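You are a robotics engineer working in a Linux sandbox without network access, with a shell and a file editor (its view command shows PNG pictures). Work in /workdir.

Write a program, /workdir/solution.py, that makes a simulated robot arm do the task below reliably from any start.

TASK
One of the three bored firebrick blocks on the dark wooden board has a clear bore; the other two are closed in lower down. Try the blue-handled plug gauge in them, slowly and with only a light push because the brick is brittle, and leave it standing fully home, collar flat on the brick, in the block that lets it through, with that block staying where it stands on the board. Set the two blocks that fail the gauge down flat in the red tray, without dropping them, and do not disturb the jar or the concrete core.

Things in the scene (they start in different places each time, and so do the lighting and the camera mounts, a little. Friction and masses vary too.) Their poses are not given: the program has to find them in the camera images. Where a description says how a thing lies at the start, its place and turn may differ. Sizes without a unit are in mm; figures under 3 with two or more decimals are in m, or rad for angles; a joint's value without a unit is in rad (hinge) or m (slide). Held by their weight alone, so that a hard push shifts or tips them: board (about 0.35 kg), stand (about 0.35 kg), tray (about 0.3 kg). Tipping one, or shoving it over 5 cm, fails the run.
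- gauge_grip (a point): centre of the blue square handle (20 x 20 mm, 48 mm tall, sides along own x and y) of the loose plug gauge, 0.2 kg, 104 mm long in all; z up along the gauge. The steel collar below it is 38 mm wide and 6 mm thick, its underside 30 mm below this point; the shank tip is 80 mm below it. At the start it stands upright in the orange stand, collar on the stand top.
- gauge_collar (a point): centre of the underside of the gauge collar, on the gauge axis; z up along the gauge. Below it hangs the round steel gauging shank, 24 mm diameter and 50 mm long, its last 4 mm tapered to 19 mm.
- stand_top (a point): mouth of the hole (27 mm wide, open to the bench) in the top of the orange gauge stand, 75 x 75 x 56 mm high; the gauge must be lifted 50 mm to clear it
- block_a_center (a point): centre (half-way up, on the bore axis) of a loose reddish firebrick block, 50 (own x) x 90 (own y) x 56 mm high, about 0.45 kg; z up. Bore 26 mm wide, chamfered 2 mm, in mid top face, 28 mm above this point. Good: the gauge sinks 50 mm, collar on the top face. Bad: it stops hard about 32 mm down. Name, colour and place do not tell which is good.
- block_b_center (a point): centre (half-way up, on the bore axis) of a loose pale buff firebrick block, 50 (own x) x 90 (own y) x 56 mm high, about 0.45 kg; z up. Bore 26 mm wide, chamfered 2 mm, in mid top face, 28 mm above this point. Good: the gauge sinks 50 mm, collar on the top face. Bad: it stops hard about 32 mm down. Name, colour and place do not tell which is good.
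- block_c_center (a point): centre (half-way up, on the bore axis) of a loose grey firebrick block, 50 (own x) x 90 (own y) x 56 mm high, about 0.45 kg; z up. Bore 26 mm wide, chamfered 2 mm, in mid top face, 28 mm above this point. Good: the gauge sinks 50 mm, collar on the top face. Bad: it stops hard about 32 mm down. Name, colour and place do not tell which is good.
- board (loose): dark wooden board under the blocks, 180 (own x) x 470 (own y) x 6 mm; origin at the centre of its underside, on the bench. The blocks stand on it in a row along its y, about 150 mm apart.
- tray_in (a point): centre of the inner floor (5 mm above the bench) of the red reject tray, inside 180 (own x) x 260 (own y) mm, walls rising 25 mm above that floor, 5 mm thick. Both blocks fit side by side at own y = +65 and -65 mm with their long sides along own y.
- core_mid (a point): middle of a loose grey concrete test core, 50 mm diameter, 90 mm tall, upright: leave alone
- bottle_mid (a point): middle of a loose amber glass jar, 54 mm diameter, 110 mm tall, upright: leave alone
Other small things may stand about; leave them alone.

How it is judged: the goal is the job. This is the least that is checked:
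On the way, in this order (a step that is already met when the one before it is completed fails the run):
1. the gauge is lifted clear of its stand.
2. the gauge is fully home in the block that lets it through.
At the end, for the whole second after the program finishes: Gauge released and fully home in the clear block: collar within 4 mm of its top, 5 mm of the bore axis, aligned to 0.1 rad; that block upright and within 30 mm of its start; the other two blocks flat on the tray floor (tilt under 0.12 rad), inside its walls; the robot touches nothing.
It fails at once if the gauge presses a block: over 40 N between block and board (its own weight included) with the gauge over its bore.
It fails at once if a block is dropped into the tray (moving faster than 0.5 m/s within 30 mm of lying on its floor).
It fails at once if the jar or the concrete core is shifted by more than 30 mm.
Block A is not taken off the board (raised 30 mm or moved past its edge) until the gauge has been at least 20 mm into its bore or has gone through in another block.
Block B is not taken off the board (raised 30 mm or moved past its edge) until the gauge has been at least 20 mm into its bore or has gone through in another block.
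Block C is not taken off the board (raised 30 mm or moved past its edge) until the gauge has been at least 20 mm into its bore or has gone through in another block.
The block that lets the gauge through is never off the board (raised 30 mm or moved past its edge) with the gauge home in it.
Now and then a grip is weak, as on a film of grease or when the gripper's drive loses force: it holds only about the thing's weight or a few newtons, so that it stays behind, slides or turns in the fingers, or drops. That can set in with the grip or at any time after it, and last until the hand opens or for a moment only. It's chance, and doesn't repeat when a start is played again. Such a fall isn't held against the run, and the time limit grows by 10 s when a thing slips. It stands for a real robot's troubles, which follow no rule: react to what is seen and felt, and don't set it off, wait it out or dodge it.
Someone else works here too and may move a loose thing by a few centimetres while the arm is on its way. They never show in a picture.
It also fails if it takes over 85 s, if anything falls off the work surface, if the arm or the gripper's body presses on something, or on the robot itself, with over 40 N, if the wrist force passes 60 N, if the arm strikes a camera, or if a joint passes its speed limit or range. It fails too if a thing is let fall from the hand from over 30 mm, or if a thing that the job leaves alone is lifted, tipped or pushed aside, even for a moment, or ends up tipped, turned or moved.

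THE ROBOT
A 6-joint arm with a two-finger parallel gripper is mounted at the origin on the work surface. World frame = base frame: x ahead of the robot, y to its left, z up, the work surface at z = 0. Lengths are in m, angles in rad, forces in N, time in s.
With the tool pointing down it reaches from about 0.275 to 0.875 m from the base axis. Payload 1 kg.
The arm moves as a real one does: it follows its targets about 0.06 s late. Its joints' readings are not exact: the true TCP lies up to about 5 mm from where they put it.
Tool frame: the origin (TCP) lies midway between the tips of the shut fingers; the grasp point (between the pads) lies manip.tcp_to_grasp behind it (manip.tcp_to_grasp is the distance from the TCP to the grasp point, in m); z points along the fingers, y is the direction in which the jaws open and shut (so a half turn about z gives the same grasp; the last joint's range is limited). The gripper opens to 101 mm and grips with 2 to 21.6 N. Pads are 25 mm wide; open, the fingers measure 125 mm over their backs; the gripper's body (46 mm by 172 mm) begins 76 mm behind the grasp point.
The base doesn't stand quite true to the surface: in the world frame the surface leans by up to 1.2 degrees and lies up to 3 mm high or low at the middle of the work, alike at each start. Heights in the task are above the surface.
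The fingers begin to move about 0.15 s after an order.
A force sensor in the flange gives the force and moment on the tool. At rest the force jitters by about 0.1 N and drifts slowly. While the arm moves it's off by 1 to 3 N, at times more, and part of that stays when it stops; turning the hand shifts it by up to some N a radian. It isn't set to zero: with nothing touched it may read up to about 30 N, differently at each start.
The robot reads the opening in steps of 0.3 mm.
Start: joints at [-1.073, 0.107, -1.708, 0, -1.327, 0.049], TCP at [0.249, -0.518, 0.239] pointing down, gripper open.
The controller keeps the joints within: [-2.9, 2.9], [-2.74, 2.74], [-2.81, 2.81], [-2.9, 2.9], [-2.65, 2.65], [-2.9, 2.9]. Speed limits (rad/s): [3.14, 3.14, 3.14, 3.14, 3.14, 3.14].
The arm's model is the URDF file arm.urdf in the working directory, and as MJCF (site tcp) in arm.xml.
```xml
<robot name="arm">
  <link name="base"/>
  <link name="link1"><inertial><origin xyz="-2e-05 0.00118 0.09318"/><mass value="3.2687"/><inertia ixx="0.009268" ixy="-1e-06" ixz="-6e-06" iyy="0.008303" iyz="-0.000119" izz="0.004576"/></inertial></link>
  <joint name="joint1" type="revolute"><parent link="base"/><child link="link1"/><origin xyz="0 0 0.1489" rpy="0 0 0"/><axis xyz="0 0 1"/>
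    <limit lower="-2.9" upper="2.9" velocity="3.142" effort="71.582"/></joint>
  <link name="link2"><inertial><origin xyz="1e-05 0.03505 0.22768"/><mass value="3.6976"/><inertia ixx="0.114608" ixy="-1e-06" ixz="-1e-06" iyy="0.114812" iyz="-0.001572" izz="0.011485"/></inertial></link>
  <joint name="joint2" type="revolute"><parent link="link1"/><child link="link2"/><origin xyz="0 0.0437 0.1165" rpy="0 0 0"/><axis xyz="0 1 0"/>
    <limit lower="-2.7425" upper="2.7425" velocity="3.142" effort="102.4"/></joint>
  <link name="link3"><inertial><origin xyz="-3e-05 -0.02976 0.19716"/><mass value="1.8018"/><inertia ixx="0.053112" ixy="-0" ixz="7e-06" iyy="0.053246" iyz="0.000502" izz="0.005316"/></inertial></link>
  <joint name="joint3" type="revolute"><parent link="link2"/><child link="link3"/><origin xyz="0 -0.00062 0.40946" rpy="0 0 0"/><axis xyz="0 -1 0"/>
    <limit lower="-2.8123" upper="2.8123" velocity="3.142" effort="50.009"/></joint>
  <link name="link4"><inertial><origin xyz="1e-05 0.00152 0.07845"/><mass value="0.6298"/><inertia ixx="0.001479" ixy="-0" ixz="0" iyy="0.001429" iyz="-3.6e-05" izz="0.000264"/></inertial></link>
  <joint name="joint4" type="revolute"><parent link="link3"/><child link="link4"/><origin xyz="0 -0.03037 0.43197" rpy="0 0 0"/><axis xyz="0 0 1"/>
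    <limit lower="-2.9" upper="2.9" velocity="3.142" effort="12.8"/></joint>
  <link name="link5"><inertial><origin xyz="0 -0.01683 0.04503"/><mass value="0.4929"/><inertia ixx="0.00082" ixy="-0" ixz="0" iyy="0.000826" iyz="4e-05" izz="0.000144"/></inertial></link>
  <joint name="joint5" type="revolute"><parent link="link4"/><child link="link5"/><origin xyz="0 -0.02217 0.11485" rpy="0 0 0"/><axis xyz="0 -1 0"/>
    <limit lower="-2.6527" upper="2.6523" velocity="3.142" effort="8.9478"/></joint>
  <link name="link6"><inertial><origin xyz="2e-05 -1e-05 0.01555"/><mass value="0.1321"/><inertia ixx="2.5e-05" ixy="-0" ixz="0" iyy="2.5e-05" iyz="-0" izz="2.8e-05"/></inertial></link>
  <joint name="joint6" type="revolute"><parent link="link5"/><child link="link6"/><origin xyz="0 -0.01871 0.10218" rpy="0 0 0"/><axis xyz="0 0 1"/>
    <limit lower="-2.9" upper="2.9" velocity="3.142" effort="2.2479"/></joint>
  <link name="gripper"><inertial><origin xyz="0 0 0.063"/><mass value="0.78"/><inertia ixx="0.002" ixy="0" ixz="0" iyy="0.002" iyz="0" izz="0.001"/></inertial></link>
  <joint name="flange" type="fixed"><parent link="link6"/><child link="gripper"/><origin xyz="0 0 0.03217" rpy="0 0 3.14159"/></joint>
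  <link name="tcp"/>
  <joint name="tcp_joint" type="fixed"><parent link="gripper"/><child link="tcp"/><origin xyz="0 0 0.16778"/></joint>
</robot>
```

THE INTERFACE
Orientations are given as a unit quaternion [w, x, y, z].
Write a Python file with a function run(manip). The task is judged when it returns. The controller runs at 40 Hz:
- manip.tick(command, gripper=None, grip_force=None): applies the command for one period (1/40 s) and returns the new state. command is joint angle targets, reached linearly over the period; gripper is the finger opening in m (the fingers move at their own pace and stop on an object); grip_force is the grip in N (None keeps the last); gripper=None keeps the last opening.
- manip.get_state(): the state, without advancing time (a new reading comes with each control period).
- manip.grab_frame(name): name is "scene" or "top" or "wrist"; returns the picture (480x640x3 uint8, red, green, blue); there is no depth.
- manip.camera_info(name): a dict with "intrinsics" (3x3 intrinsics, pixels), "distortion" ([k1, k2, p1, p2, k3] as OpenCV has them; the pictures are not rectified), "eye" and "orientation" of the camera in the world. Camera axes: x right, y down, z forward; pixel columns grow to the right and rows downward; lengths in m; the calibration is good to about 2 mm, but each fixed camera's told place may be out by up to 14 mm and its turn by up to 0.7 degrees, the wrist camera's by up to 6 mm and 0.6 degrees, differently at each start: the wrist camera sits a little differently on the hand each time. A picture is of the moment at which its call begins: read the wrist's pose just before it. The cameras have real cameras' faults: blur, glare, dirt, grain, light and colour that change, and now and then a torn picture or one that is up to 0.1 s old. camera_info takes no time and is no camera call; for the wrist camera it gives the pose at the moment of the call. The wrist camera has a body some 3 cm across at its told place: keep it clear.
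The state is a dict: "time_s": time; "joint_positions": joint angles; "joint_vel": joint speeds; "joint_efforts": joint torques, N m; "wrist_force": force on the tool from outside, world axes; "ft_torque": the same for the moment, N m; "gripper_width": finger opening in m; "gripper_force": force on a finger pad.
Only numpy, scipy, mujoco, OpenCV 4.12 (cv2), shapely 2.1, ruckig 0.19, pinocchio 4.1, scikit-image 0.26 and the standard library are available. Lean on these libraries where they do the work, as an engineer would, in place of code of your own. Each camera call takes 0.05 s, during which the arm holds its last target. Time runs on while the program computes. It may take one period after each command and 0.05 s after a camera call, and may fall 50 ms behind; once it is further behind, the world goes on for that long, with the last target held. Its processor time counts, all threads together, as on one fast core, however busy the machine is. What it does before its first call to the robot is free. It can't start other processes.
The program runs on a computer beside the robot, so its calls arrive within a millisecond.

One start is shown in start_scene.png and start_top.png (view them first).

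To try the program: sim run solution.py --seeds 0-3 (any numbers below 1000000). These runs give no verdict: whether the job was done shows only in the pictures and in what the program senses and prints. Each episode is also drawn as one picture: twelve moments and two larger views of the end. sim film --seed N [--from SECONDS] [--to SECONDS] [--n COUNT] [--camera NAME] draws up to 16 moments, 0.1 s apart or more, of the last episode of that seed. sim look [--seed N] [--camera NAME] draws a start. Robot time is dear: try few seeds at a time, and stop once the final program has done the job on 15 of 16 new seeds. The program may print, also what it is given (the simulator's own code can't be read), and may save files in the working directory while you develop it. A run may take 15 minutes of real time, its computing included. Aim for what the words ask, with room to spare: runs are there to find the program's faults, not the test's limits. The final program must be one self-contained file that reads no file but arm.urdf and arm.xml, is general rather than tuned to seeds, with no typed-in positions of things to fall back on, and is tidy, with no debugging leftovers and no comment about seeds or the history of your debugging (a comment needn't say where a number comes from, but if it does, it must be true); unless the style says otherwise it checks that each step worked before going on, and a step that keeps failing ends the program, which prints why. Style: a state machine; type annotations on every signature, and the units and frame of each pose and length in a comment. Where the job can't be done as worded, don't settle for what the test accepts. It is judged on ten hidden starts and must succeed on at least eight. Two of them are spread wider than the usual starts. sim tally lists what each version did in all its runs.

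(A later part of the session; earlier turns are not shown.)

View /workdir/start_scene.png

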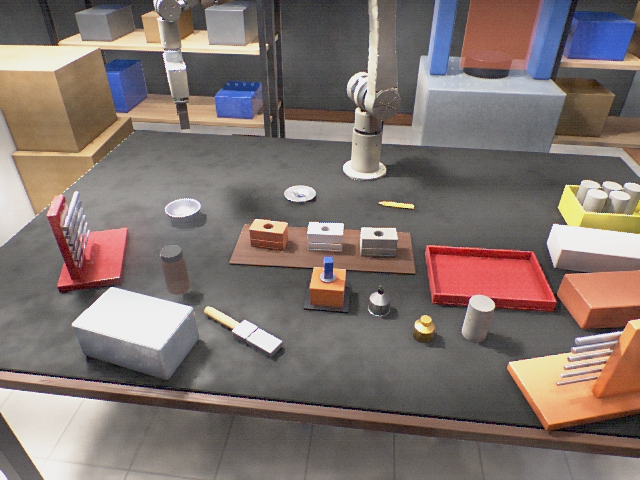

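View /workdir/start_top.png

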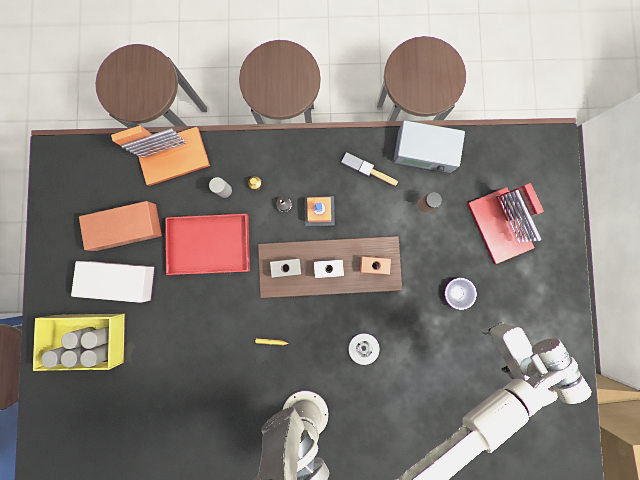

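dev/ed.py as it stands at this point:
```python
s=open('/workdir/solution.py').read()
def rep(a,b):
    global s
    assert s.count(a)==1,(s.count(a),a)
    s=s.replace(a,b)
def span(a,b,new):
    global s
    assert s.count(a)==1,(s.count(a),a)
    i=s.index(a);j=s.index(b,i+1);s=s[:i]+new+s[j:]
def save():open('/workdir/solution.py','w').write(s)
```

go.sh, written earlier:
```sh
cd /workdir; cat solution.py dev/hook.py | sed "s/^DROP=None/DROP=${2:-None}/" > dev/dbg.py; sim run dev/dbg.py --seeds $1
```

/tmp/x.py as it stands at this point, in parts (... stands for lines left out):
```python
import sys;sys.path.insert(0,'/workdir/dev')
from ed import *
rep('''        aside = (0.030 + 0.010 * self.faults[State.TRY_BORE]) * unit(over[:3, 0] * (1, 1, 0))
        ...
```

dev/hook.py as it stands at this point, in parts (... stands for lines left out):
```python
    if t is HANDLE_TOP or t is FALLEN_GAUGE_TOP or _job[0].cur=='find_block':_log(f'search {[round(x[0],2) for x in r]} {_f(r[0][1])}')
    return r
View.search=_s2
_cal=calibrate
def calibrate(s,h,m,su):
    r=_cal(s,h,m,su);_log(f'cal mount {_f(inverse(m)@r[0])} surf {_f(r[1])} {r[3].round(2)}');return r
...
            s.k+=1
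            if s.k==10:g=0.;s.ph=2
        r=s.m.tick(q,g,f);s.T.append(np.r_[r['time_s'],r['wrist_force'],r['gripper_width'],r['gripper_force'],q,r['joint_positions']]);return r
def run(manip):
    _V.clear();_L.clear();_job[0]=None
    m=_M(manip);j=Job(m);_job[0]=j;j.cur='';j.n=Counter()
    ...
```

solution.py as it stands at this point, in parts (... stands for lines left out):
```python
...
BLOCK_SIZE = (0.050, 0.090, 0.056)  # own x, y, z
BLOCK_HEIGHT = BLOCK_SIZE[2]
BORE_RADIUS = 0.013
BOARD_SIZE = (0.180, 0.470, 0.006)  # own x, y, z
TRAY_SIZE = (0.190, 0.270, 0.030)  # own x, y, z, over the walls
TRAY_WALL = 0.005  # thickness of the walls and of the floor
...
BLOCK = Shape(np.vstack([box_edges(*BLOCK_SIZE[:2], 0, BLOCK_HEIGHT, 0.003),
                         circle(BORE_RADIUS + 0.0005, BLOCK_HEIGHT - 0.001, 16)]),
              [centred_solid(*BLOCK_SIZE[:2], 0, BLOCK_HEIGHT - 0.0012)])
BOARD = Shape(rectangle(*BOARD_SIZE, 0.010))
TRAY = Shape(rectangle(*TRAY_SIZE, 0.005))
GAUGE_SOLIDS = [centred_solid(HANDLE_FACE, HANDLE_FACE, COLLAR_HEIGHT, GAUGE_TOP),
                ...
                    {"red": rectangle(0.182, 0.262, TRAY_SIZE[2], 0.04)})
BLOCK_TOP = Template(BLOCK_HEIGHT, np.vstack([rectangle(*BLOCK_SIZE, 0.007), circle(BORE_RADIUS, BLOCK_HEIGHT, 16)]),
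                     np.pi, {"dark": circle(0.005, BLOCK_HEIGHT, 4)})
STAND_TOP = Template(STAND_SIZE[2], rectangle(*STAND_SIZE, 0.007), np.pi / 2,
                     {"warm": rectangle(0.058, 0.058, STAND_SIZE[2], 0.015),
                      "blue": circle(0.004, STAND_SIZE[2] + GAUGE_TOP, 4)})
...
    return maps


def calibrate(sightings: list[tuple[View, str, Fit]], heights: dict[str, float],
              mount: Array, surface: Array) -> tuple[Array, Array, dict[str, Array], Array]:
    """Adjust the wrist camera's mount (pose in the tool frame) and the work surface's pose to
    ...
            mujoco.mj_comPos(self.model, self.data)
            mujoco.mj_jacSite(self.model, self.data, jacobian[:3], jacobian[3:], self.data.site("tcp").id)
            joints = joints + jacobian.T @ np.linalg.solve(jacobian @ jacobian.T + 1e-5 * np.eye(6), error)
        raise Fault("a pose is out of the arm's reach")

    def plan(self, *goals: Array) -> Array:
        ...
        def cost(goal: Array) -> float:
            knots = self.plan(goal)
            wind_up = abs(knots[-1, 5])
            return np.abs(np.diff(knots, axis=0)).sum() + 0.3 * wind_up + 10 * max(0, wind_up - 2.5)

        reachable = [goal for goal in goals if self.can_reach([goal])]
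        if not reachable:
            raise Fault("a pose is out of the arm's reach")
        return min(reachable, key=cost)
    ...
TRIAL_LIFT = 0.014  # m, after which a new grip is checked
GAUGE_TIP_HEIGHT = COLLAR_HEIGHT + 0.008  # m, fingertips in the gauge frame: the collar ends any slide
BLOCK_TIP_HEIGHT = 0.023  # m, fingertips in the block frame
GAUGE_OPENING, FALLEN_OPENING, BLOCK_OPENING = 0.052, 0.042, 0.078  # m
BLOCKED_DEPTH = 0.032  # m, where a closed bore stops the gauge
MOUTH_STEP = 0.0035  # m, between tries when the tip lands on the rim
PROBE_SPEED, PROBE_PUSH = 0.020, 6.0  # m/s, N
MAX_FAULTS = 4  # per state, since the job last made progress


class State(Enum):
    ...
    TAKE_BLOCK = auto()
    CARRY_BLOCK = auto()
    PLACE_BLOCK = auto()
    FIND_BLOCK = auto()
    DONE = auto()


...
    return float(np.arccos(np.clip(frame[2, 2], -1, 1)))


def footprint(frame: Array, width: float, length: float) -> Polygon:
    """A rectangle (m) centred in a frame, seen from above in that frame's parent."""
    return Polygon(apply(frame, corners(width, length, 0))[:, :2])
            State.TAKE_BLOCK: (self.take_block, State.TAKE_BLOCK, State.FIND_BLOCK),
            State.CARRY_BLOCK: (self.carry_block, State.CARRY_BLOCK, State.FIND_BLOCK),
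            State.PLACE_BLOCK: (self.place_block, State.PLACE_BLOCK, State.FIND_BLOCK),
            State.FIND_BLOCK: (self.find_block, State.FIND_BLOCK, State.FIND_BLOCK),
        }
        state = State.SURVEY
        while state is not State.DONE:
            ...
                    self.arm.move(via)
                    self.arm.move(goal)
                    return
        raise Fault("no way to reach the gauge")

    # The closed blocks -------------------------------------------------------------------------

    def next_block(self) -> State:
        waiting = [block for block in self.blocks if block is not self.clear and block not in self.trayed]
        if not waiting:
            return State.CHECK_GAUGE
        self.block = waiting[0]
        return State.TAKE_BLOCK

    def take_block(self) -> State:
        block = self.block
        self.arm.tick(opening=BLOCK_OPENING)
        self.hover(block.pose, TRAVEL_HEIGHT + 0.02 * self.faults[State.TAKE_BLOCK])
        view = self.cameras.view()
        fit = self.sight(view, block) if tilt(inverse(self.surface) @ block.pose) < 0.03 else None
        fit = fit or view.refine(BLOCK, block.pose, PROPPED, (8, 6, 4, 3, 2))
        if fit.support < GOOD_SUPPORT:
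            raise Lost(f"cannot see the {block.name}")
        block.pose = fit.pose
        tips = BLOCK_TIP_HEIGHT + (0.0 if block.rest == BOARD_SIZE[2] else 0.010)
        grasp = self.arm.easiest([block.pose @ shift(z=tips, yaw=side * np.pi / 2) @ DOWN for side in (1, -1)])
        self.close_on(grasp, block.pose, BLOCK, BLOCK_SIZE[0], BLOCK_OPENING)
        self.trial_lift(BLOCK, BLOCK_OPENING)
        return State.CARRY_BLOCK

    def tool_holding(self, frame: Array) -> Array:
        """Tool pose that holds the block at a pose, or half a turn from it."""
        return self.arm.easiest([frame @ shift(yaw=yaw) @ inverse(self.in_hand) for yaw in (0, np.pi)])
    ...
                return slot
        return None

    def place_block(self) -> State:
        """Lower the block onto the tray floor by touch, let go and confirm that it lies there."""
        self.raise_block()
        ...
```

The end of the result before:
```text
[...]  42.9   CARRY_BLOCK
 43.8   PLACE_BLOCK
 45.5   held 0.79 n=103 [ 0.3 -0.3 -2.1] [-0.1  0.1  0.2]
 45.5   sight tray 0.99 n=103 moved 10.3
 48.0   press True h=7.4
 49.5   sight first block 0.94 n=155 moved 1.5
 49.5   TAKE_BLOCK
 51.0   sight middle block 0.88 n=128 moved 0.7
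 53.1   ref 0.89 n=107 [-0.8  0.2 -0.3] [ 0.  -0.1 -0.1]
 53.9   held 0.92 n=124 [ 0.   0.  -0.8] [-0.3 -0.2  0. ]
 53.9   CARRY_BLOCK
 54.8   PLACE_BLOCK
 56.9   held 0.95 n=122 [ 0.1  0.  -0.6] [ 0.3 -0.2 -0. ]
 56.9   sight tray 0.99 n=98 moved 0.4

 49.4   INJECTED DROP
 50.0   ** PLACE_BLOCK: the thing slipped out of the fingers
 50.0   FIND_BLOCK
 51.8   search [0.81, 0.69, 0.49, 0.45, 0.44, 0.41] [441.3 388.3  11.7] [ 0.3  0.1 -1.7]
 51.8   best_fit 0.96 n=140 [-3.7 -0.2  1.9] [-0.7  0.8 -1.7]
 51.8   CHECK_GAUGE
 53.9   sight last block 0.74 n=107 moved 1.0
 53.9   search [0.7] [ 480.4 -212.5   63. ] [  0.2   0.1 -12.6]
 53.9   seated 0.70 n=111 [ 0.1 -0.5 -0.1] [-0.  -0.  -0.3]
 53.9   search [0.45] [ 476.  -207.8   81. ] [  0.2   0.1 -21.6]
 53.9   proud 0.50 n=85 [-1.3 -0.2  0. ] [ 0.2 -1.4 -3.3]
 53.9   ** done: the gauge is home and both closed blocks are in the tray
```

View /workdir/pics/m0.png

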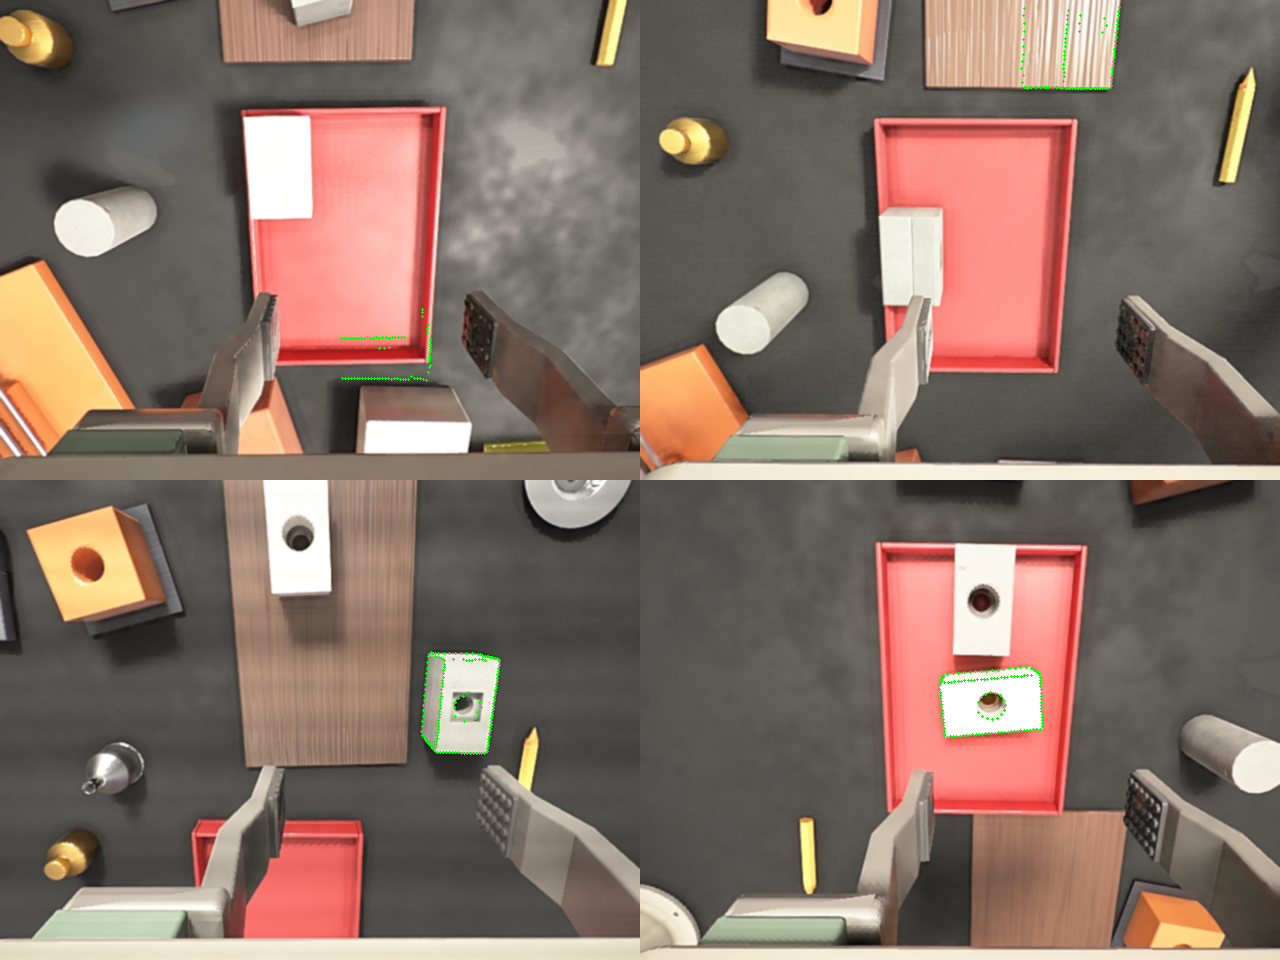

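```bash
cd /workdir; sim film --seed 12 --from 36.4 --to 37.5 --n 12 --camera scene;  sim film --seed 11 --from 35.3 --to 36.4 --n 12 --camera scene; grep -E "^ *[0-9.]+ +[A-Z_]+$" data/r13.log | tr '\n' ' '; python3 -c "
import pickle,numpy as np
V,T=pickle.load(open('data/r13.pkl','rb'));print(T[::80][:,[0,6,11]].round(2).tolist())"
```

```text
picture: /workdir/pics/part_0_12.png
picture: /workdir/pics/part_1_11.png
  0.0   SURVEY   0.3   CALIBRATE   5.7   TAKE_GAUGE   8.6   LIFT_GAUGE   9.4   TRY_BORE  15.5   LIFT_GAUGE  16.3   TRY_BORE  21.9   LIFT_GAUGE  22.7   TRY_BORE  30.6   CHECK_GAUGE  32.0   TAKE_BLOCK  36.3   CARRY_BLOCK  37.3   PLACE_BLOCK  42.9   TAKE_BLOCK  47.6   CARRY_BLOCK  48.5   PLACE_BLOCK  50.0   FIND_BLOCK  51.8   CHECK_GAUGE [[0.02, -1.07, 0.05], [2.33, -0.04, 0.01], [4.83, -0.03, -1.54], [7.34, 0.04, -1.34], [9.64, 0.04, -1.34], [11.64, -0.13, -1.51], [13.85, -0.07, -1.46], [16.0, -0.07, -1.46], [18.36, 0.14, -1.24], [20.36, 0.2, -1.19], [22.51, 0.2, -1.19], [24.66, -0.33, -0.3], [26.87, -0.37, -0.19], [28.87, -0.37, -0.19], [31.02, -0.37, -0.19], [33.17, 0.2, -1.27], [35.32, 0.2, -1.28], [37.62, 0.26, -1.23], [39.77, 0.76, -0.76], [41.77, 0.77, -0.76], [43.92, 0.26, -1.37], [46.07, -0.07, -1.75], [48.37, -0.07, -1.75], [50.37, 0.65, -0.9], [52.6, 0.46, -1.08]]
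```

View /workdir/pics/part_0_12.png

View /workdir/pics/part_1_11.png

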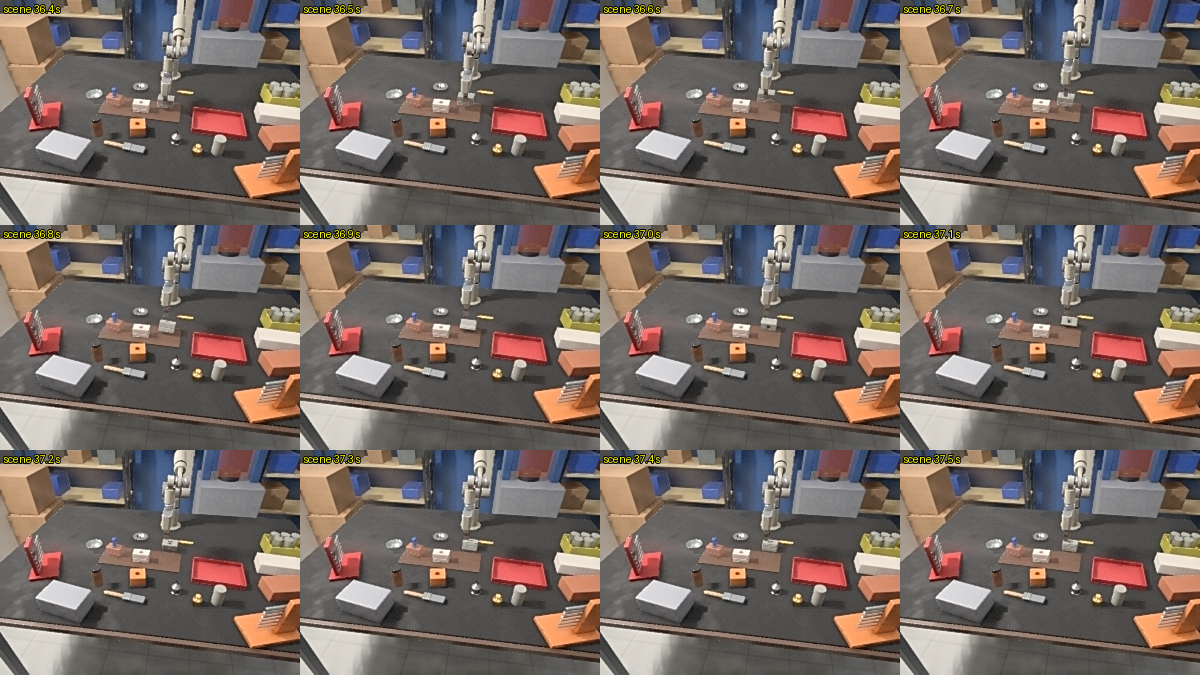

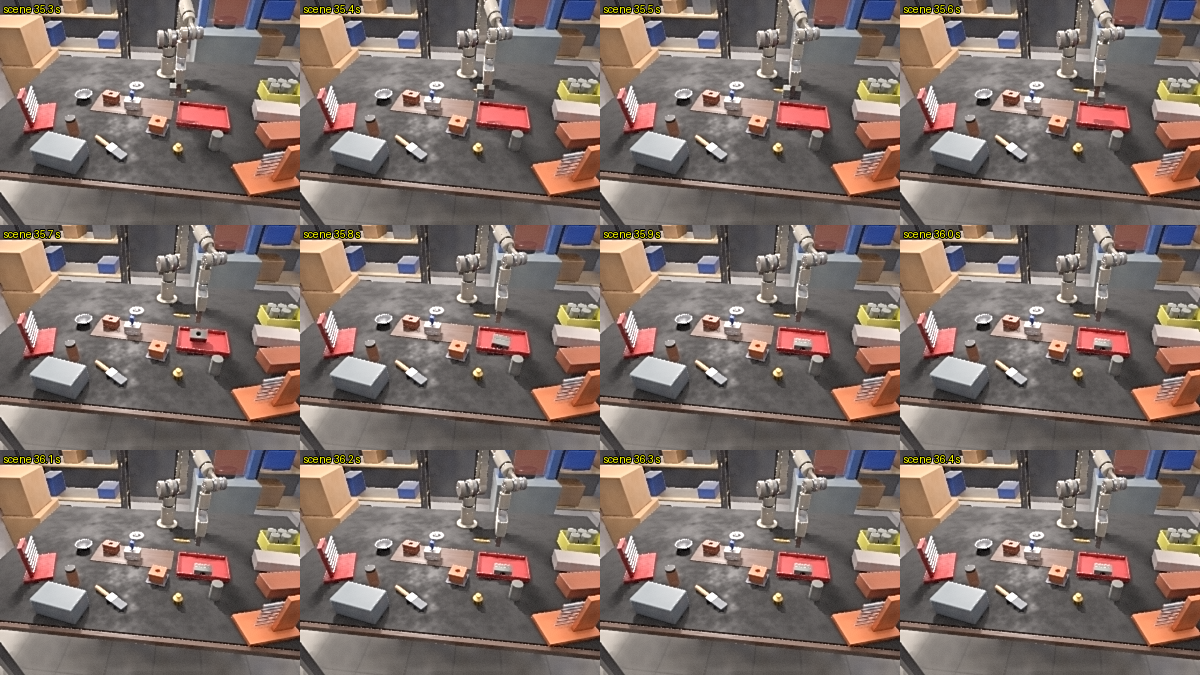

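```bash
cd /workdir; cat > dev/dips.py <<'E'
import sys,pickle,numpy as np
for k in range(int(sys.argv[1]),int(sys.argv[2])+1):
  V,T=pickle.load(open(f'data/r{k}.pkl','rb'))
  on=T[:,5]>.3;e=np.flatnonzero(np.diff(np.r_[0,on,0]));s=''
  for a,b in zip(e[::2],e[1::2]):
    if b-a<12:continue
    f=T[a+3:b-3,5];low=np.flatnonzero(f<17)
    s+=f" [{T[a,0]:.0f}-{T[b-1,0]:.0f} w{T[a+5,4]*1e3:.0f}"+(f" DIP {f.min():.1f} at {T[a+3+low[0],0]:.1f} for {len(low)/40:.2f}" if len(low) else '')+']'
  print(k,s)
E
python3 dev/dips.py 0 13; sim tally | tail -16
```

```text
0  [8-10 w20 DIP 6.0 at 8.6 for 1.38] [14-23 w20 DIP 12.7 at 16.1 for 0.07] [26-43 w20]
1  [8-30 w20] [35-41 w50] [46-53 w50]
2  [8-17 w20] [22-29 w50] [35-44 w50]
3  [8-23 w20] [28-34 w50 DIP 12.3 at 28.2 for 0.20] [39-48 w50]
4  [9-30 w20] [35-41 w50] [46-54 w50]
5  [9-16 w20] [20-35 w20] [40-46 w50] [51-58 w50]
6  [8-11 w20]
7  [9-11 w20]
8  [8-11 w20] [18-26 w22] [31-46 w20] [51-58 w50] [63-71 w50]
9  [9-11 w20 DIP 5.6 at 8.9 for 1.48] [14-17 w20] [23-32 w25] [36-51 w20] [56-62 w50] [67-75 w50]
10  [8-16 w20] [21-25 w50]
11  [8-10 w20 DIP 4.8 at 8.3 for 1.48] [13-28 w20] [33-36 w50]
12  [8-30 w20] [35-37 w50] [42-48 w50] [53-60 w50]
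13  [8-30 w20] [35-42 w50] [47-50 w50]
version 1, dev/e0.py: 1 runs, on seeds 1; peak wrist force 0 N, highest fall 0 mm, largest shift of a thing to be left alone 0 mm
version 2, dev/e1.py: 1 runs, on seeds 1; peak wrist force 1 N, highest fall 0 mm, largest shift of a thing to be left alone 0 mm
version 3, dev/e2.py: 1 runs, on seeds 2; peak wrist force 8 N, highest fall 0 mm, largest shift of a thing to be left alone 2 mm
version 4, dev/dbg.py: 1 runs, on seeds 3; peak wrist force 7 N, highest fall 0 mm, largest shift of a thing to be left alone 4 mm
version 5, dev/dbg.py: 1 runs, on seeds 3; peak wrist force 8 N, highest fall 2 mm, largest shift of a thing to be left alone 511 mm
version 6, dev/dbg.py: 4 runs, on seeds 4-7; peak wrist force 8 N, highest fall 2 mm, largest shift of a thing to be left alone 654 mm
version 7, dev/dbg.py: 2 runs, on seeds 8-9; peak wrist force 4 N, highest fall 68 mm, largest shift of a thing to be left alone 12 mm
version 8, dev/dbg.py: 2 runs, on seeds 8-9; peak wrist force 10 N, highest fall 71 mm, largest shift of a thing to be left alone 476 mm
version 9, dev/dbg.py: 1 runs, on seeds 10; peak wrist force 7 N, highest fall 74 mm, largest shift of a thing to be left alone 323 mm
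version 10, dev/dbg.py: 1 runs, on seeds 11; peak wrist force 10 N, highest fall 94 mm, largest shift of a thing to be left alone 270 mm
version 11, dev/dbg.py: 1 runs, on seeds 12; peak wrist force 8 N, highest fall 40 mm, largest shift of a thing to be left alone 499 mm
version 12, dev/dbg.py: 1 runs, on seeds 13; peak wrist force 8 N, highest fall 67 mm, largest shift of a thing to be left alone 372 mm
The program as it stands hasn't run.
```

```bash
cd /workdir; cat > dev/t7.py <<'E'
import sys,pickle;sys.path.insert(0,'.')
from solution import *
V,T=pickle.load(open('data/r12.pkl','rb'));out=[]
for d in V:
  if 38<d['t']<41 or 49<d['t']<52:
    v=View(d['img'].astype(np.float32),d['K'],d['cam'],d['tool'],hand_solids(.078))
    g=d['tool']@DOWN@shift(yaw=np.pi/2);g[2,3]=.003
    f=v.best_fit(BLOCK,[m[1] for m in v.search(BLOCK_TOP,g,(.1,.1),.0015,count=3)],NEAR_SURFACE)
    M=v.intrinsics@(inverse(v.camera)@f.pose@shift(-.03,-.05,.056))[:3,[0,1,3]]*(.000125,.000125,1)
    im=cv2.warpPerspective(d['img'][:,:,::-1],M,(480,800),flags=cv2.INTER_CUBIC|cv2.WARP_INVERSE_MAP)
    for x in(-13,13):
      for y in(-13,13):cv2.circle(im,(240+8*x,400+8*y),3,(0,255,0),-1)
    out.append(im)
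cv2.imwrite('pics/m0.png',np.hstack(out))
E
python3 dev/t7.py
```

View /workdir/pics/m0.png

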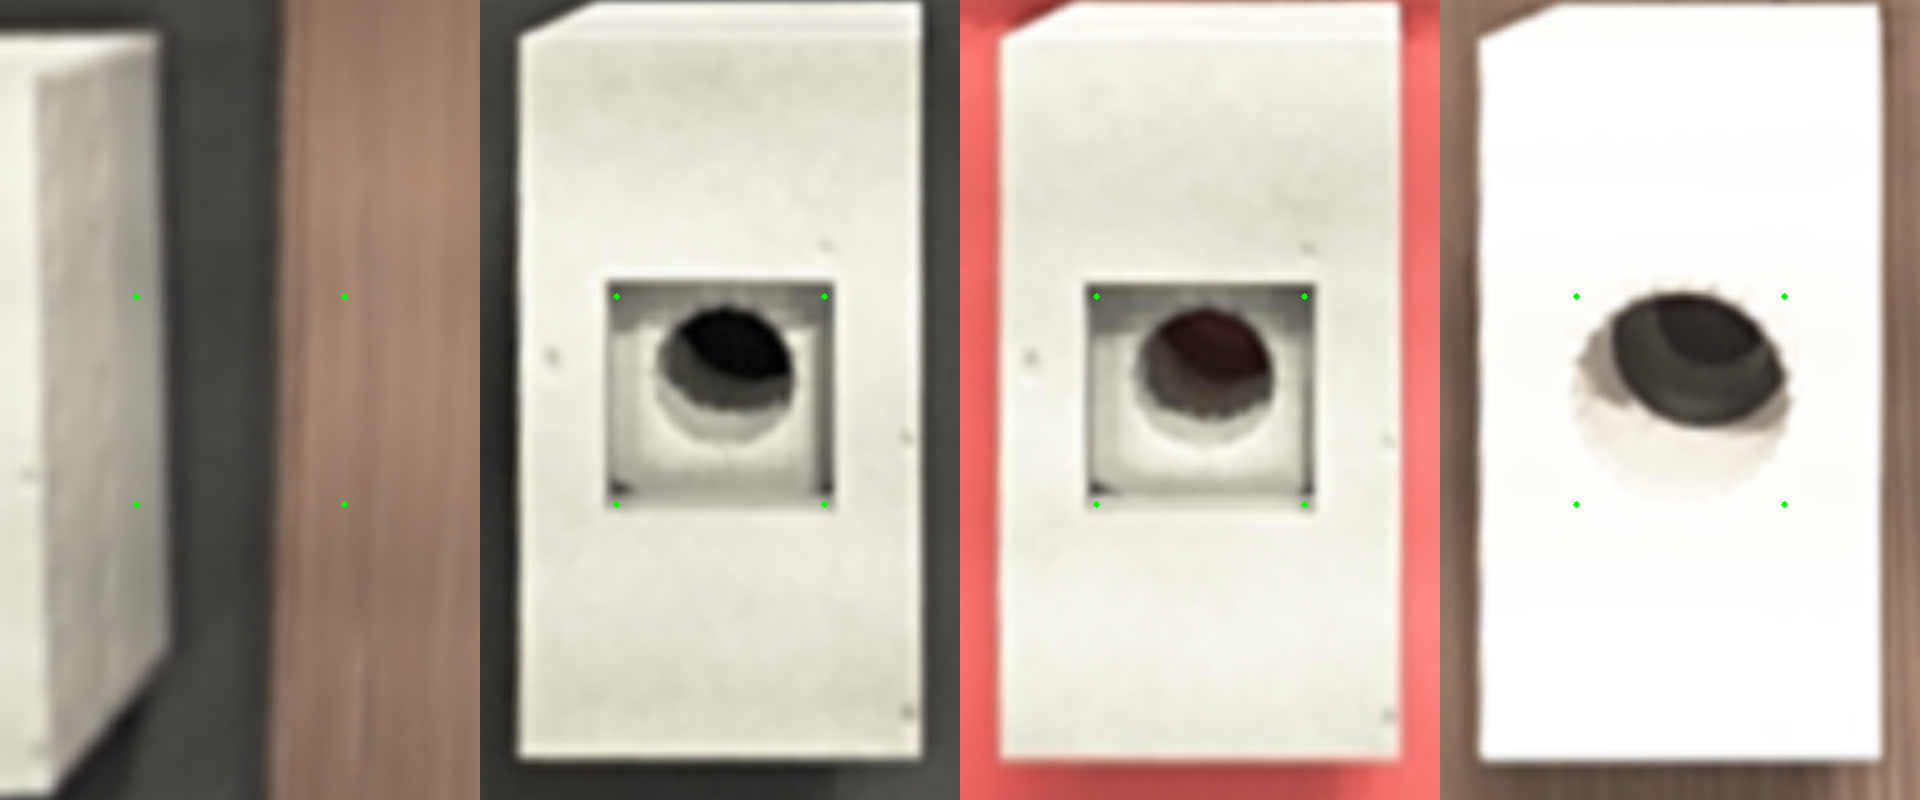

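```bash
cd /workdir; cat > /tmp/x.py <<'E'
import sys;sys.path.insert(0,'/workdir/dev')
from ed import *
rep("BOARD_SIZE = ","RECESS_WIDTH = 0.028  # the square recess in a block's underside\nBOARD_SIZE = ")
rep("BOARD = Shape(",'''MOUTH = Shape(circle(BORE_RADIUS + 0.0005, BLOCK_HEIGHT - 0.001, 40))
RECESS = Shape(rectangle(RECESS_WIDTH, RECESS_WIDTH, BLOCK_HEIGHT, 0.002))  # as it shows on an upturned block
BOARD = Shape(''')
rep("STAND_TOP = ","BLOCK_SIDE = Template(BLOCK_SIZE[0], rectangle(BLOCK_HEIGHT, BLOCK_SIZE[1], BLOCK_SIZE[0], 0.007), np.pi)\nSTAND_TOP = ")
rep("BLOCK_OPENING = 0.052, 0.042, 0.078  # m","BLOCK_OPENING, WIDE_OPEN = 0.052, 0.042, 0.078, 0.101  # m")
rep("    FIND_BLOCK = auto()\n","    CHECK_TRAY = auto()\n    FIND_BLOCK = auto()\n    TAKE_FALLEN_BLOCK = auto()\n")
rep("State.FIND_BLOCK: (self.find_block, State.FIND_BLOCK, State.FIND_BLOCK),\n","""State.CHECK_TRAY: (self.check_tray, State.CHECK_TRAY, State.FIND_BLOCK),
            State.FIND_BLOCK: (self.find_block, State.FIND_BLOCK, State.FIND_BLOCK),
            State.TAKE_FALLEN_BLOCK: (self.take_fallen_block, State.FIND_BLOCK, State.FIND_BLOCK),
""")
rep("def footprint(",'''def rolled(angle: float) -> Array:
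    """A block's frame after a turn (rad) about its long middle axis, in its frame before."""
    return pose((0, 0, BLOCK_HEIGHT / 2), (0, angle, 0)) @ shift(z=-BLOCK_HEIGHT / 2)


def footprint(''')
rep("return np.abs(np.diff(knots, axis=0)).sum() + 0.3 * wind_up + 10 * max(0, wind_up - 2.5)",
"""turn = np.linalg.norm(turn_of(inverse(self.target) @ goal))
            return float(np.abs(np.diff(knots, axis=0)).sum() + turn + 0.3 * wind_up + 10 * max(0, wind_up - 2.6))""")
span("    def next_block(","    def tool_holding",'''    def next_block(self) -> State:
        waiting = [block for block in self.blocks if block is not self.clear and block not in self.trayed]
        if not waiting:
            return State.CHECK_GAUGE if self.arm.state["time_s"] < LAST_LOOK_BY else State.DONE
        self.block = waiting[0]
        return State.TAKE_BLOCK

    def take_block(self) -> State:
        block = self.block
        self.arm.tick(opening=BLOCK_OPENING)
        self.hover(block.pose, TRAVEL_HEIGHT + 0.02 * self.faults[State.TAKE_BLOCK])
        view = self.cameras.view()
        undisturbed = block.rest == BOARD_SIZE[2]
        fit = self.sight(view, block) if undisturbed else view.refine(BLOCK, block.pose, PROPPED, (8, 6, 4, 3, 2))
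        if fit is None or fit.support < GOOD_SUPPORT:
            raise Lost(f"cannot see the {block.name}")
        block.pose = fit.pose
        tips = BLOCK_TIP_HEIGHT + (0.0 if undisturbed else 0.010)  # higher, in case a tray wall is beside it
        grasp = self.arm.easiest([block.pose @ shift(z=tips, yaw=side * np.pi / 2) @ DOWN for side in (1, -1)])
        self.close_on(grasp, block.pose, BLOCK, BLOCK_SIZE[0], BLOCK_OPENING)
        self.trial_lift(BLOCK, BLOCK_OPENING)
        return State.CARRY_BLOCK

''')
rep("MAX_FAULTS = 4  # per state, since the job last made progress","MAX_FAULTS = 4  # per state, since the job last made progress\nLAST_LOOK_BY = 80.0  # s; any later, there is no time for a second look at the gauge")
span("    def place_block(","def run(manip",'''    def locate_tray(self, view: View) -> None:
        """Update the tray's pose, and with it the poses of the blocks put in it."""
        before = self.tray.pose
        self.locate(view, self.tray)
        for block in self.trayed:
            block.pose = self.tray.pose @ inverse(before) @ block.pose

    def place_block(self) -> State:
        """Lower the block onto the tray floor by touch and let go."""
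        self.raise_block()
        over = self.tool_holding(self.level(self.tray.pose, CARRY_HEIGHT))
        forward = float(np.copysign(1, over[:3, 0] @ self.tray.pose[:3, 1]))
        if not self.slanting:
            self.arm.move(pose(0.04 * forward * self.tray.pose[:3, 1]) @ over, CARRY_SPEED)
            view = self.cameras.view()
            self.check_grip(view, BLOCK)
            view.screens += [carried(solid, self.in_hand) for solid in BLOCK.solids]
            self.locate_tray(view)
        slot = self.free_slot(forward)
        if slot is None:
            raise Fault("no room in the tray")
        goal = self.tray.pose @ slot
        self.arm.move(self.tool_holding(goal @ shift(z=0.08)), CARRY_SPEED)
        self.arm.move(self.tool_holding(goal @ shift(z=0.010)), 0.14, bump=8.0)
        self.arm.press(self.up, 0.024, 0.025, 7.5)
        if self.height(self.arm.tool @ self.in_hand) > TRAY_WALL + 0.016:
            raise Fault("the block stopped above the tray floor")
        self.arm.grip(WIDE_OPEN if self.slanting else BLOCK_OPENING)
        self.block.pose, self.block.rest = goal, TRAY_WALL
        self.trayed.append(self.block)
        return State.CHECK_TRAY

    def lies_in_tray(self, found: Array) -> bool:
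        """Whether a block at a pose lies flat on the tray floor, inside the walls."""
        local = inverse(self.tray.pose) @ found
        floor = footprint(np.eye(4), TRAY_SIZE[0], TRAY_SIZE[1])
        return tilt(local) < 0.08 and local[2, 3] < 0.016 and floor.contains(footprint(local, *BLOCK_SIZE[:2]))

    def check_tray(self) -> State:
        """Confirm by sight that every block put in the tray lies flat there, the right way up."""
        self.hover(self.tray.pose, 0.18 + 0.03 * self.faults[State.CHECK_TRAY])
        view = self.cameras.view()
        self.locate_tray(view)
        for block in self.trayed:
            fit = self.sight(view, block, NEAR_SURFACE)
            if fit is None or not self.lies_in_tray(fit.pose) or shows_recess(view, fit.pose):
                self.trayed.remove(block)
                self.block = block
                raise Lost(f"the {block.name} does not lie upright in the tray")
            block.pose = fit.pose
        if len(self.trayed) == 1 and self.free_slot(1.0) is None:
            self.block = self.trayed.pop()
            return State.TAKE_BLOCK
        self.faults.clear()
        return self.next_block()

    def find_block(self) -> State:
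        """Look for a lost block: on a bored face or on its side, flat or propped on something."""
        block = self.block
        if self.faults[State.FIND_BLOCK] == 0:
            block.pose = self.level(self.arm.target, 0.0)
        self.arm.grip(WIDE_OPEN)
        view, area, extent = self.search_view(block.pose, self.faults[State.FIND_BLOCK])
        others = [other.pose @ rolled(0) for other in self.blocks if other is not block]
        props = [pose((0, 0, lift), turn) for lift, turn in (
            (0, (0, 0, 0)), (0.012, (0.3, 0, 0)), (0.012, (-0.3, 0, 0)), (0.01, (0, 0.4, 0)), (0.01, (0, -0.4, 0)))]
        on_side = shift(z=(BLOCK_SIZE[0] - BLOCK_HEIGHT) / 2) @ rolled(np.pi / 2)
        candidates = []
        for template, attitude in ((BLOCK_TOP, np.eye(4)), (BLOCK_SIDE, on_side)):
            top = shift(z=template.level)
            for score, found in view.search(template, area @ shift(z=0.008), extent, 0.002, count=5, apart=0.03):
                if score > 0.5 and all(distance(found, other) > 0.045 for other in others):
                    guesses = [found @ top @ prop @ inverse(top) @ attitude for prop in props]
                    fit = view.best_fit(BLOCK, guesses, PROPPED, (8, 5, 3, 2))
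                    candidates.append((2 * score + fit.support * (len(fit.points) > 70), fit.pose))
        merit, found = max(candidates, key=lambda pair: pair[0], default=(0.0, block.pose))
        if merit < 1.75:
            raise Fault("cannot find the block")
        block.pose, block.rest = found, self.height(found)
        if view.tool is None or tilt(found) > np.pi / 4:
            view = self.face_block()
        if shows_recess(view, block.pose):
            block.pose = block.pose @ rolled(np.pi)
        self.faults[State.FIND_BLOCK] = 0
        if tilt(block.pose) > np.pi / 4:
            return State.TAKE_FALLEN_BLOCK
        if not self.lies_in_tray(block.pose):
            return State.TAKE_BLOCK
        self.trayed.append(block)
        return State.CHECK_TRAY

    def face_block(self) -> View:
        """Take a closer look at one of the found block's bored faces, and call that its top for now."""
        block = self.block
        middle = block.pose @ shift(z=BLOCK_HEIGHT / 2)
        if tilt(block.pose) > np.pi / 4 and block.pose[:3, 2] @ (self.tray.pose[:3, 3] - middle[:3, 3]) < 0:
            block.pose = block.pose @ rolled(np.pi)
        spot = pose(middle[:3, 3] + 0.17 * block.pose[:3, 2], (0, 0, np.arctan2(-block.pose[0, 1], block.pose[1, 1])))
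        self.hover(spot, TRAVEL_HEIGHT)
        view = self.cameras.view()
        fit = view.refine(BLOCK, block.pose, PROPPED, (16, 10, 6, 4, 3, 2) if tilt(block.pose) < np.pi / 4 else (6, 4, 3, 2))
        if fit.support < 0.45:
            raise Fault("cannot make out how the block lies")
        block.pose = fit.pose
        return view

    def take_fallen_block(self) -> State:
        """Grip a toppled block by its ends, at a slant from which the hand can roll it a quarter turn."""
        block = self.block
        upward = inverse(block.pose)[:3, :3] @ self.up
        quarters = round(np.arctan2(upward[0], upward[2]) / (np.pi / 2))
        goal = block.pose @ rolled(np.sign(quarters) * np.pi / 2 * (abs(quarters) - 1))  # to be set down as upright
        slant = goal @ pose((0, 0, BLOCK_HEIGHT / 2), (0, np.sign(quarters) * np.pi / 4, 0))
        grasp = slant @ shift(z=0.020) @ DOWN @ inverse(self.pads)
        self.turn_to([grasp @ shift(z=-0.14, yaw=yaw) for yaw in sorted(
            (0, np.pi), key=lambda yaw: abs(wrap(yaw_of(grasp) + yaw - yaw_of(self.arm.target))))])
        self.close_on(self.arm.target @ shift(z=0.14), goal, BLOCK, BLOCK_SIZE[1], WIDE_OPEN)
        self.rise(CARRY_HEIGHT + 0.05, 0.25)
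        return State.CARRY_BLOCK


''')
rep("other.pose @ rolled(0) for","other.pose for")
rep('raise Fault("no way to reach the gauge")','raise Fault("a pose is out of the arm\'s reach")')
rep("def calibrate(sightings",'''def shows_recess(view: View, block: Array) -> bool:
    """Whether the face taken for the top of a block at a pose is in fact its underside."""
    square, mouth = (view.match_edges(shape, block, 3).support for shape in (RECESS, MOUTH))
    return square > max(mouth, 0.45)


def calibrate(sightings''')
save()
h=open('/workdir/dev/hook.py').read()
h=h.replace("_cal=calibrate","""_sr=shows_recess
def shows_recess(v,b):
    _log('recess %.2f mouth %.2f'%tuple(v.match_edges(s,b,3).support for s in (RECESS,MOUTH)));return _sr(v,b)
_cal=calibrate""")
open('/workdir/dev/hook.py','w').write(h)
E
python3 /tmp/x.py; (sh dev/go.sh 10 "('place_block',1,0.3)"; sh dev/go.sh 11 "('place_block',1,0.6)"; sh dev/go.sh 12 "('carry_block',1,0.4)"); for k in 14 15 16; do echo; sed -n '/INJECTED/,$p' data/r$k.log | head -48; done
```

```text
seed 10: ran (59.06 s, 0.93 s of it while the program computed)
  peaks (forces smoothed over 0.04 s; joint_speed as a share of its limit): {'wrist_N': 7.4, 'joint_speed': 0.69}
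  printed:
     16.0 s  the gauge stops 51 mm down in the first block
     25.4 s  PLACE_BLOCK: the thing slipped out of the fingers
     57.5 s  done: the gauge is home and both closed blocks are in the tray
    record 14
seed 10 drawn, picture: /workdir/pics/film_18_10.png
1 run
seed 11: ran (67.13 s, 1.08 s of it while the program computed)
  peaks (forces smoothed over 0.04 s; joint_speed as a share of its limit): {'wrist_N': 7.61, 'joint_speed': 0.7}
  printed:
     15.1 s  the gauge stops 33 mm down in the first block
     22.4 s  the gauge stops 50 mm down in the middle block
     30.6 s  PLACE_BLOCK: the thing slipped out of the fingers
     65.6 s  done: the gauge is home and both closed blocks are in the tray
    record 15
seed 11 drawn, picture: /workdir/pics/film_19_11.png
1 run
seed 12: ran (92.61 s, 1.21 s of it while the program computed)
  peaks (forces smoothed over 0.04 s; joint_speed as a share of its limit): {'wrist_N': 7.32, 'joint_speed': 0.7}
  printed:
     14.8 s  the gauge stops 33 mm down in the middle block
     21.4 s  the gauge stops 33 mm down in the first block
     29.3 s  the gauge stops 51 mm down in the last block
     36.6 s  PLACE_BLOCK: the thing slipped out of the fingers
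     51.5 s  CHECK_TRAY: the first block does not lie upright in the tray
     61.8 s  TAKE_FALLEN_BLOCK: the thing slipped out of the fingers
     91.0 s  done: the gauge is home and both closed blocks are in the tray
    record 16
seed 12 drawn, picture: /workdir/pics/film_20_12.png
1 run

 24.9   INJECTED DROP
 25.4   ** PLACE_BLOCK: the thing slipped out of the fingers
 25.4   FIND_BLOCK
 27.4   search [0.46, 0.44, 0.43, 0.41, 0.4] [612.4 451.1   8.4] [  0.4   0.4 -85.1]
 27.4   search [0.8, 0.55, 0.52, 0.48, 0.47] [548.1 230.8   6.4] [  -0.     0.8 -175.5]
 27.4   best_fit 0.87 n=156 [-4.2  2.3  0.6] [1.6 1.6 3. ]
 27.4   best_fit 0.94 n=65 [-21.7  -3.8  -3. ] [ -2.4  20.7 -10.4]
 27.4   best_fit 0.85 n=124 [-6.3  1.1  1.5] [ 2.7 -3.7 -1.3]
 28.7   recess 0.91 mouth 0.28
 28.7   TAKE_FALLEN_BLOCK
 33.1   ref 0.44 n=72 [-0.8 -0.9  0.8] [-0.4  0.  -0.4]
 34.3   CARRY_BLOCK
 34.3   PLACE_BLOCK
 38.9   press True h=7.6
 39.3   CHECK_TRAY
 42.0   sight tray 0.99 n=169 moved 5.5
 42.0   sight middle block 0.96 n=111 moved 4.3
 42.0   recess 0.00 mouth 0.82
 42.0   TAKE_BLOCK
 44.3   sight last block 0.97 n=137 moved 1.2
 46.3   ref 0.94 n=106 [ 1.  -0.1 -0.2] [-0.   0.1 -0.2]
 47.1   held 0.94 n=104 [ 0.   0.  -0.4] [0.1 0.  0. ]
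 47.1   CARRY_BLOCK
 50.0   PLACE_BLOCK
 51.4   held 0.90 n=102 [ 0.  -0.  -0.3] [0. 0. 0.]
 51.4   sight tray 0.97 n=100 moved 4.4
 54.1   press True h=4.8
 54.6   CHECK_TRAY
 56.1   sight tray 0.92 n=162 moved 4.8
 56.1   sight middle block 0.95 n=111 moved 0.1
 56.1   recess 0.05 mouth 0.75
 56.1   sight last block 0.88 n=137 moved 5.4
 56.1   recess 0.45 mouth 0.90
 56.1   CHECK_GAUGE
 57.5   sight first block 0.79 n=123 moved 1.0
 57.5   search [0.63] [508.1  55.5  58.9] [ 0.5 -0.   9.1]
 57.5   seated 0.73 n=108 [ 0.1 -0.5 -0.1] [-0.  -0.   6.1]
 57.5   search [0.46] [502.6  59.3  76.9] [ 0.5 -0.  13.6]
 57.5   proud 0.53 n=78 [-0.1  1.3 -0.6] [-1.2  0.   5.7]
 57.5   ** done: the gauge is home and both closed blocks are in the tray

 30.1   INJECTED DROP
 30.6   ** PLACE_BLOCK: the thing slipped out of the fingers
 30.6   FIND_BLOCK
 32.5   search [0.51, 0.47, 0.47, 0.47, 0.45] [393.6  19.    4.6] [ 0.5 -0.2 -3.6]
 32.5   best_fit 0.88 n=97 [24.8 -5.9 19.6] [ -6.5 -26.2   0.8]
 32.5   search [0.74, 0.64, 0.61, 0.54, 0.53] [557.  195.    6.6] [ 0.5 -0.2 -7.7]
 32.5   best_fit 0.91 n=108 [-7.7 -0.8 -0.9] [-1.5 -2.6  0.6]
 32.5   best_fit 0.99 n=84 [-6.1 -4.2 -7.9] [ 1.5 18.5 -6.1]
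 32.5   best_fit 0.95 n=108 [-8.7  4.5  2.2] [ 1.3 -3.1  6.4]
 32.5   best_fit 0.99 n=80 [-41.9   1.4  -3.3] [ 2.4 24.8 -6.1]
 32.5   best_fit 0.81 n=56 [-9.   1.3  1.7] [ -1.   -1.1 -13.4]
 33.8   recess 0.93 mouth 0.30
 33.8   TAKE_FALLEN_BLOCK
 41.0   ref 0.69 n=119 [-0.9  1.1 -0.7] [ 0.3  0.1 -0.3]
 42.2   CARRY_BLOCK
 42.2   PLACE_BLOCK
 47.2   press True h=6.7
 47.6   CHECK_TRAY
 49.9   sight tray 1.00 n=184 moved 19.4
 49.9   sight first block 0.98 n=142 moved 18.0
 49.9   recess 0.30 mouth 0.88
 49.9   TAKE_BLOCK
 52.0   sight last block 0.84 n=157 moved 1.7
 54.1   ref 0.83 n=108 [ 0.6 -0.1 -0.2] [-0.1  0.1 -0.1]
 54.9   held 0.87 n=110 [ 0.1  0.1 -0.7] [ 0.2  0.  -0.1]
 54.9   CARRY_BLOCK
 57.2   PLACE_BLOCK
 59.2   held 0.81 n=105 [ 0.  -0.1 -0.7] [ 0.1  0.1 -0.1]
 59.2   sight tray 0.91 n=98 moved 6.3
 61.9   press True h=5.2
 62.4   CHECK_TRAY
 63.8   sight tray 0.93 n=154 moved 6.5
 63.8   sight first block 0.93 n=110 moved 0.3
 63.8   recess 0.30 mouth 0.75
 63.8   sight last block 0.91 n=156 moved 7.3
 63.8   recess 0.45 mouth 0.93
 63.8   CHECK_GAUGE
 65.6   sight middle block 0.81 n=126 moved 0.1
 65.6   search [0.62] [ 446.7 -178.5   57.2] [ 0.5 -0.2 -0.1]
 65.6   seated 0.67 n=111 [ 0.7  0.  -0. ] [-0.  -0.   3.5]
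 65.6   search [0.46] [ 442.3 -173.5   75.2] [ 0.5 -0.1 -9.1]
 65.6   proud 0.42 n=66 [-0.8  1.  -0.6] [ -0.9  -0.9 -10.5]
 65.6   ** done: the gauge is home and both closed blocks are in the tray

 36.1   INJECTED DROP
 36.6   PLACE_BLOCK
 36.6   ** PLACE_BLOCK: the thing slipped out of the fingers
 36.6   FIND_BLOCK
 38.6   search [0.76, 0.71, 0.44, 0.44, 0.38] [ 459.3 -146.8   10.5] [  0.8  -0.6 175.8]
 38.6   best_fit 0.81 n=151 [-2.7  3.2 -6.6] [ 2.4 -0.   2.1]
 38.6   search [0.61, 0.59, 0.58, 0.48, 0.45] [478.5  84.4  12. ] [ -0.1   0.7 -94.2]
 38.6   best_fit 0.86 n=108 [-13.    6.4  -6.8] [ 2.2 21.4 18. ]
 38.6   best_fit 0.81 n=140 [ 9.9 -0.1 -7. ] [-3.6 -2.2 -2.3]
 38.6   recess 0.70 mouth 0.33
 38.6   TAKE_FALLEN_BLOCK
 42.6   ref 0.55 n=93 [ 0.5 -0.5  0.3] [ 1.5  0.1 -1.6]
 43.8   CARRY_BLOCK
 43.8   PLACE_BLOCK
 49.0   press True h=1.1
 49.4   CHECK_TRAY
 51.5   sight tray 0.92 n=163 moved 9.9
 51.5   sight first block NONE
 51.5   ** CHECK_TRAY: the first block does not lie upright in the tray
 51.5   FIND_BLOCK
 52.7   search [0.4, 0.39, 0.39, 0.39, 0.38] [599.4 376.5  13.1] [ 0.4  0.5 -9.7]
 52.7   search [0.78, 0.61, 0.56, 0.48, 0.45] [540.5 347.9  13.3] [  0.8  -0.6 174.6]
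 52.7   best_fit 0.95 n=120 [ 1.2 -1.2 -0.4] [ 0.6  1.1 -0.7]
 52.7   best_fit 0.72 n=121 [-0.3 -1.5  1.3] [  1.4  -9.9 -19.2]
 52.7   best_fit 0.58 n=81 [-27.3  15.6   1.3] [-1.1 -7.  10.4]
 54.1   recess 0.82 mouth 0.35
 54.1   TAKE_FALLEN_BLOCK
 61.2   ref 0.24 n=51 [ 0.3 -0.6 -0.5] [0.4 0.  0.3]
 61.8   ** TAKE_FALLEN_BLOCK: the thing slipped out of the fingers
 61.8   FIND_BLOCK
 63.9   search [0.43, 0.42, 0.41, 0.39, 0.37] [553.9 179.5  12. ] [ -0.1   0.7 -96. ]
 63.9   search [0.85, 0.58, 0.52, 0.51, 0.49] [541.3 347.7  13.3] [  0.8  -0.6 174. ]
 63.9   best_fit 0.98 n=141 [ 1.7  0.4 -3. ] [ 0.4  5.9 -0.5]
 63.9   best_fit 0.76 n=127 [-14.5   6.3   2.6] [-1.7 -5.9 16.7]
 63.9   best_fit 0.74 n=125 [-9.8 -2.9  4. ] [  0.  -12.6  -5.6]
 63.9   best_fit 0.73 n=111 [-1.1 -1.5 -1.9] [ 0.1  6.2 -0.8]
 66.0   recess 1.00 mouth 0.25
 66.0   TAKE_FALLEN_BLOCK
 70.5   ref 0.31 n=66 [-0.1 -0.6  0.1] [-1.1 -0.  -1.2]
 71.6   CARRY_BLOCK
 71.6   PLACE_BLOCK
 76.1   press True h=2.4
 76.5   CHECK_TRAY
 78.6   sight tray 1.00 n=168 moved 0.7
 78.6   sight first block 0.97 n=139 moved 4.7
 78.6   recess 0.52 mouth 0.88
 78.6   TAKE_BLOCK
 80.4   sight middle block 0.97 n=155 moved 0.4
```

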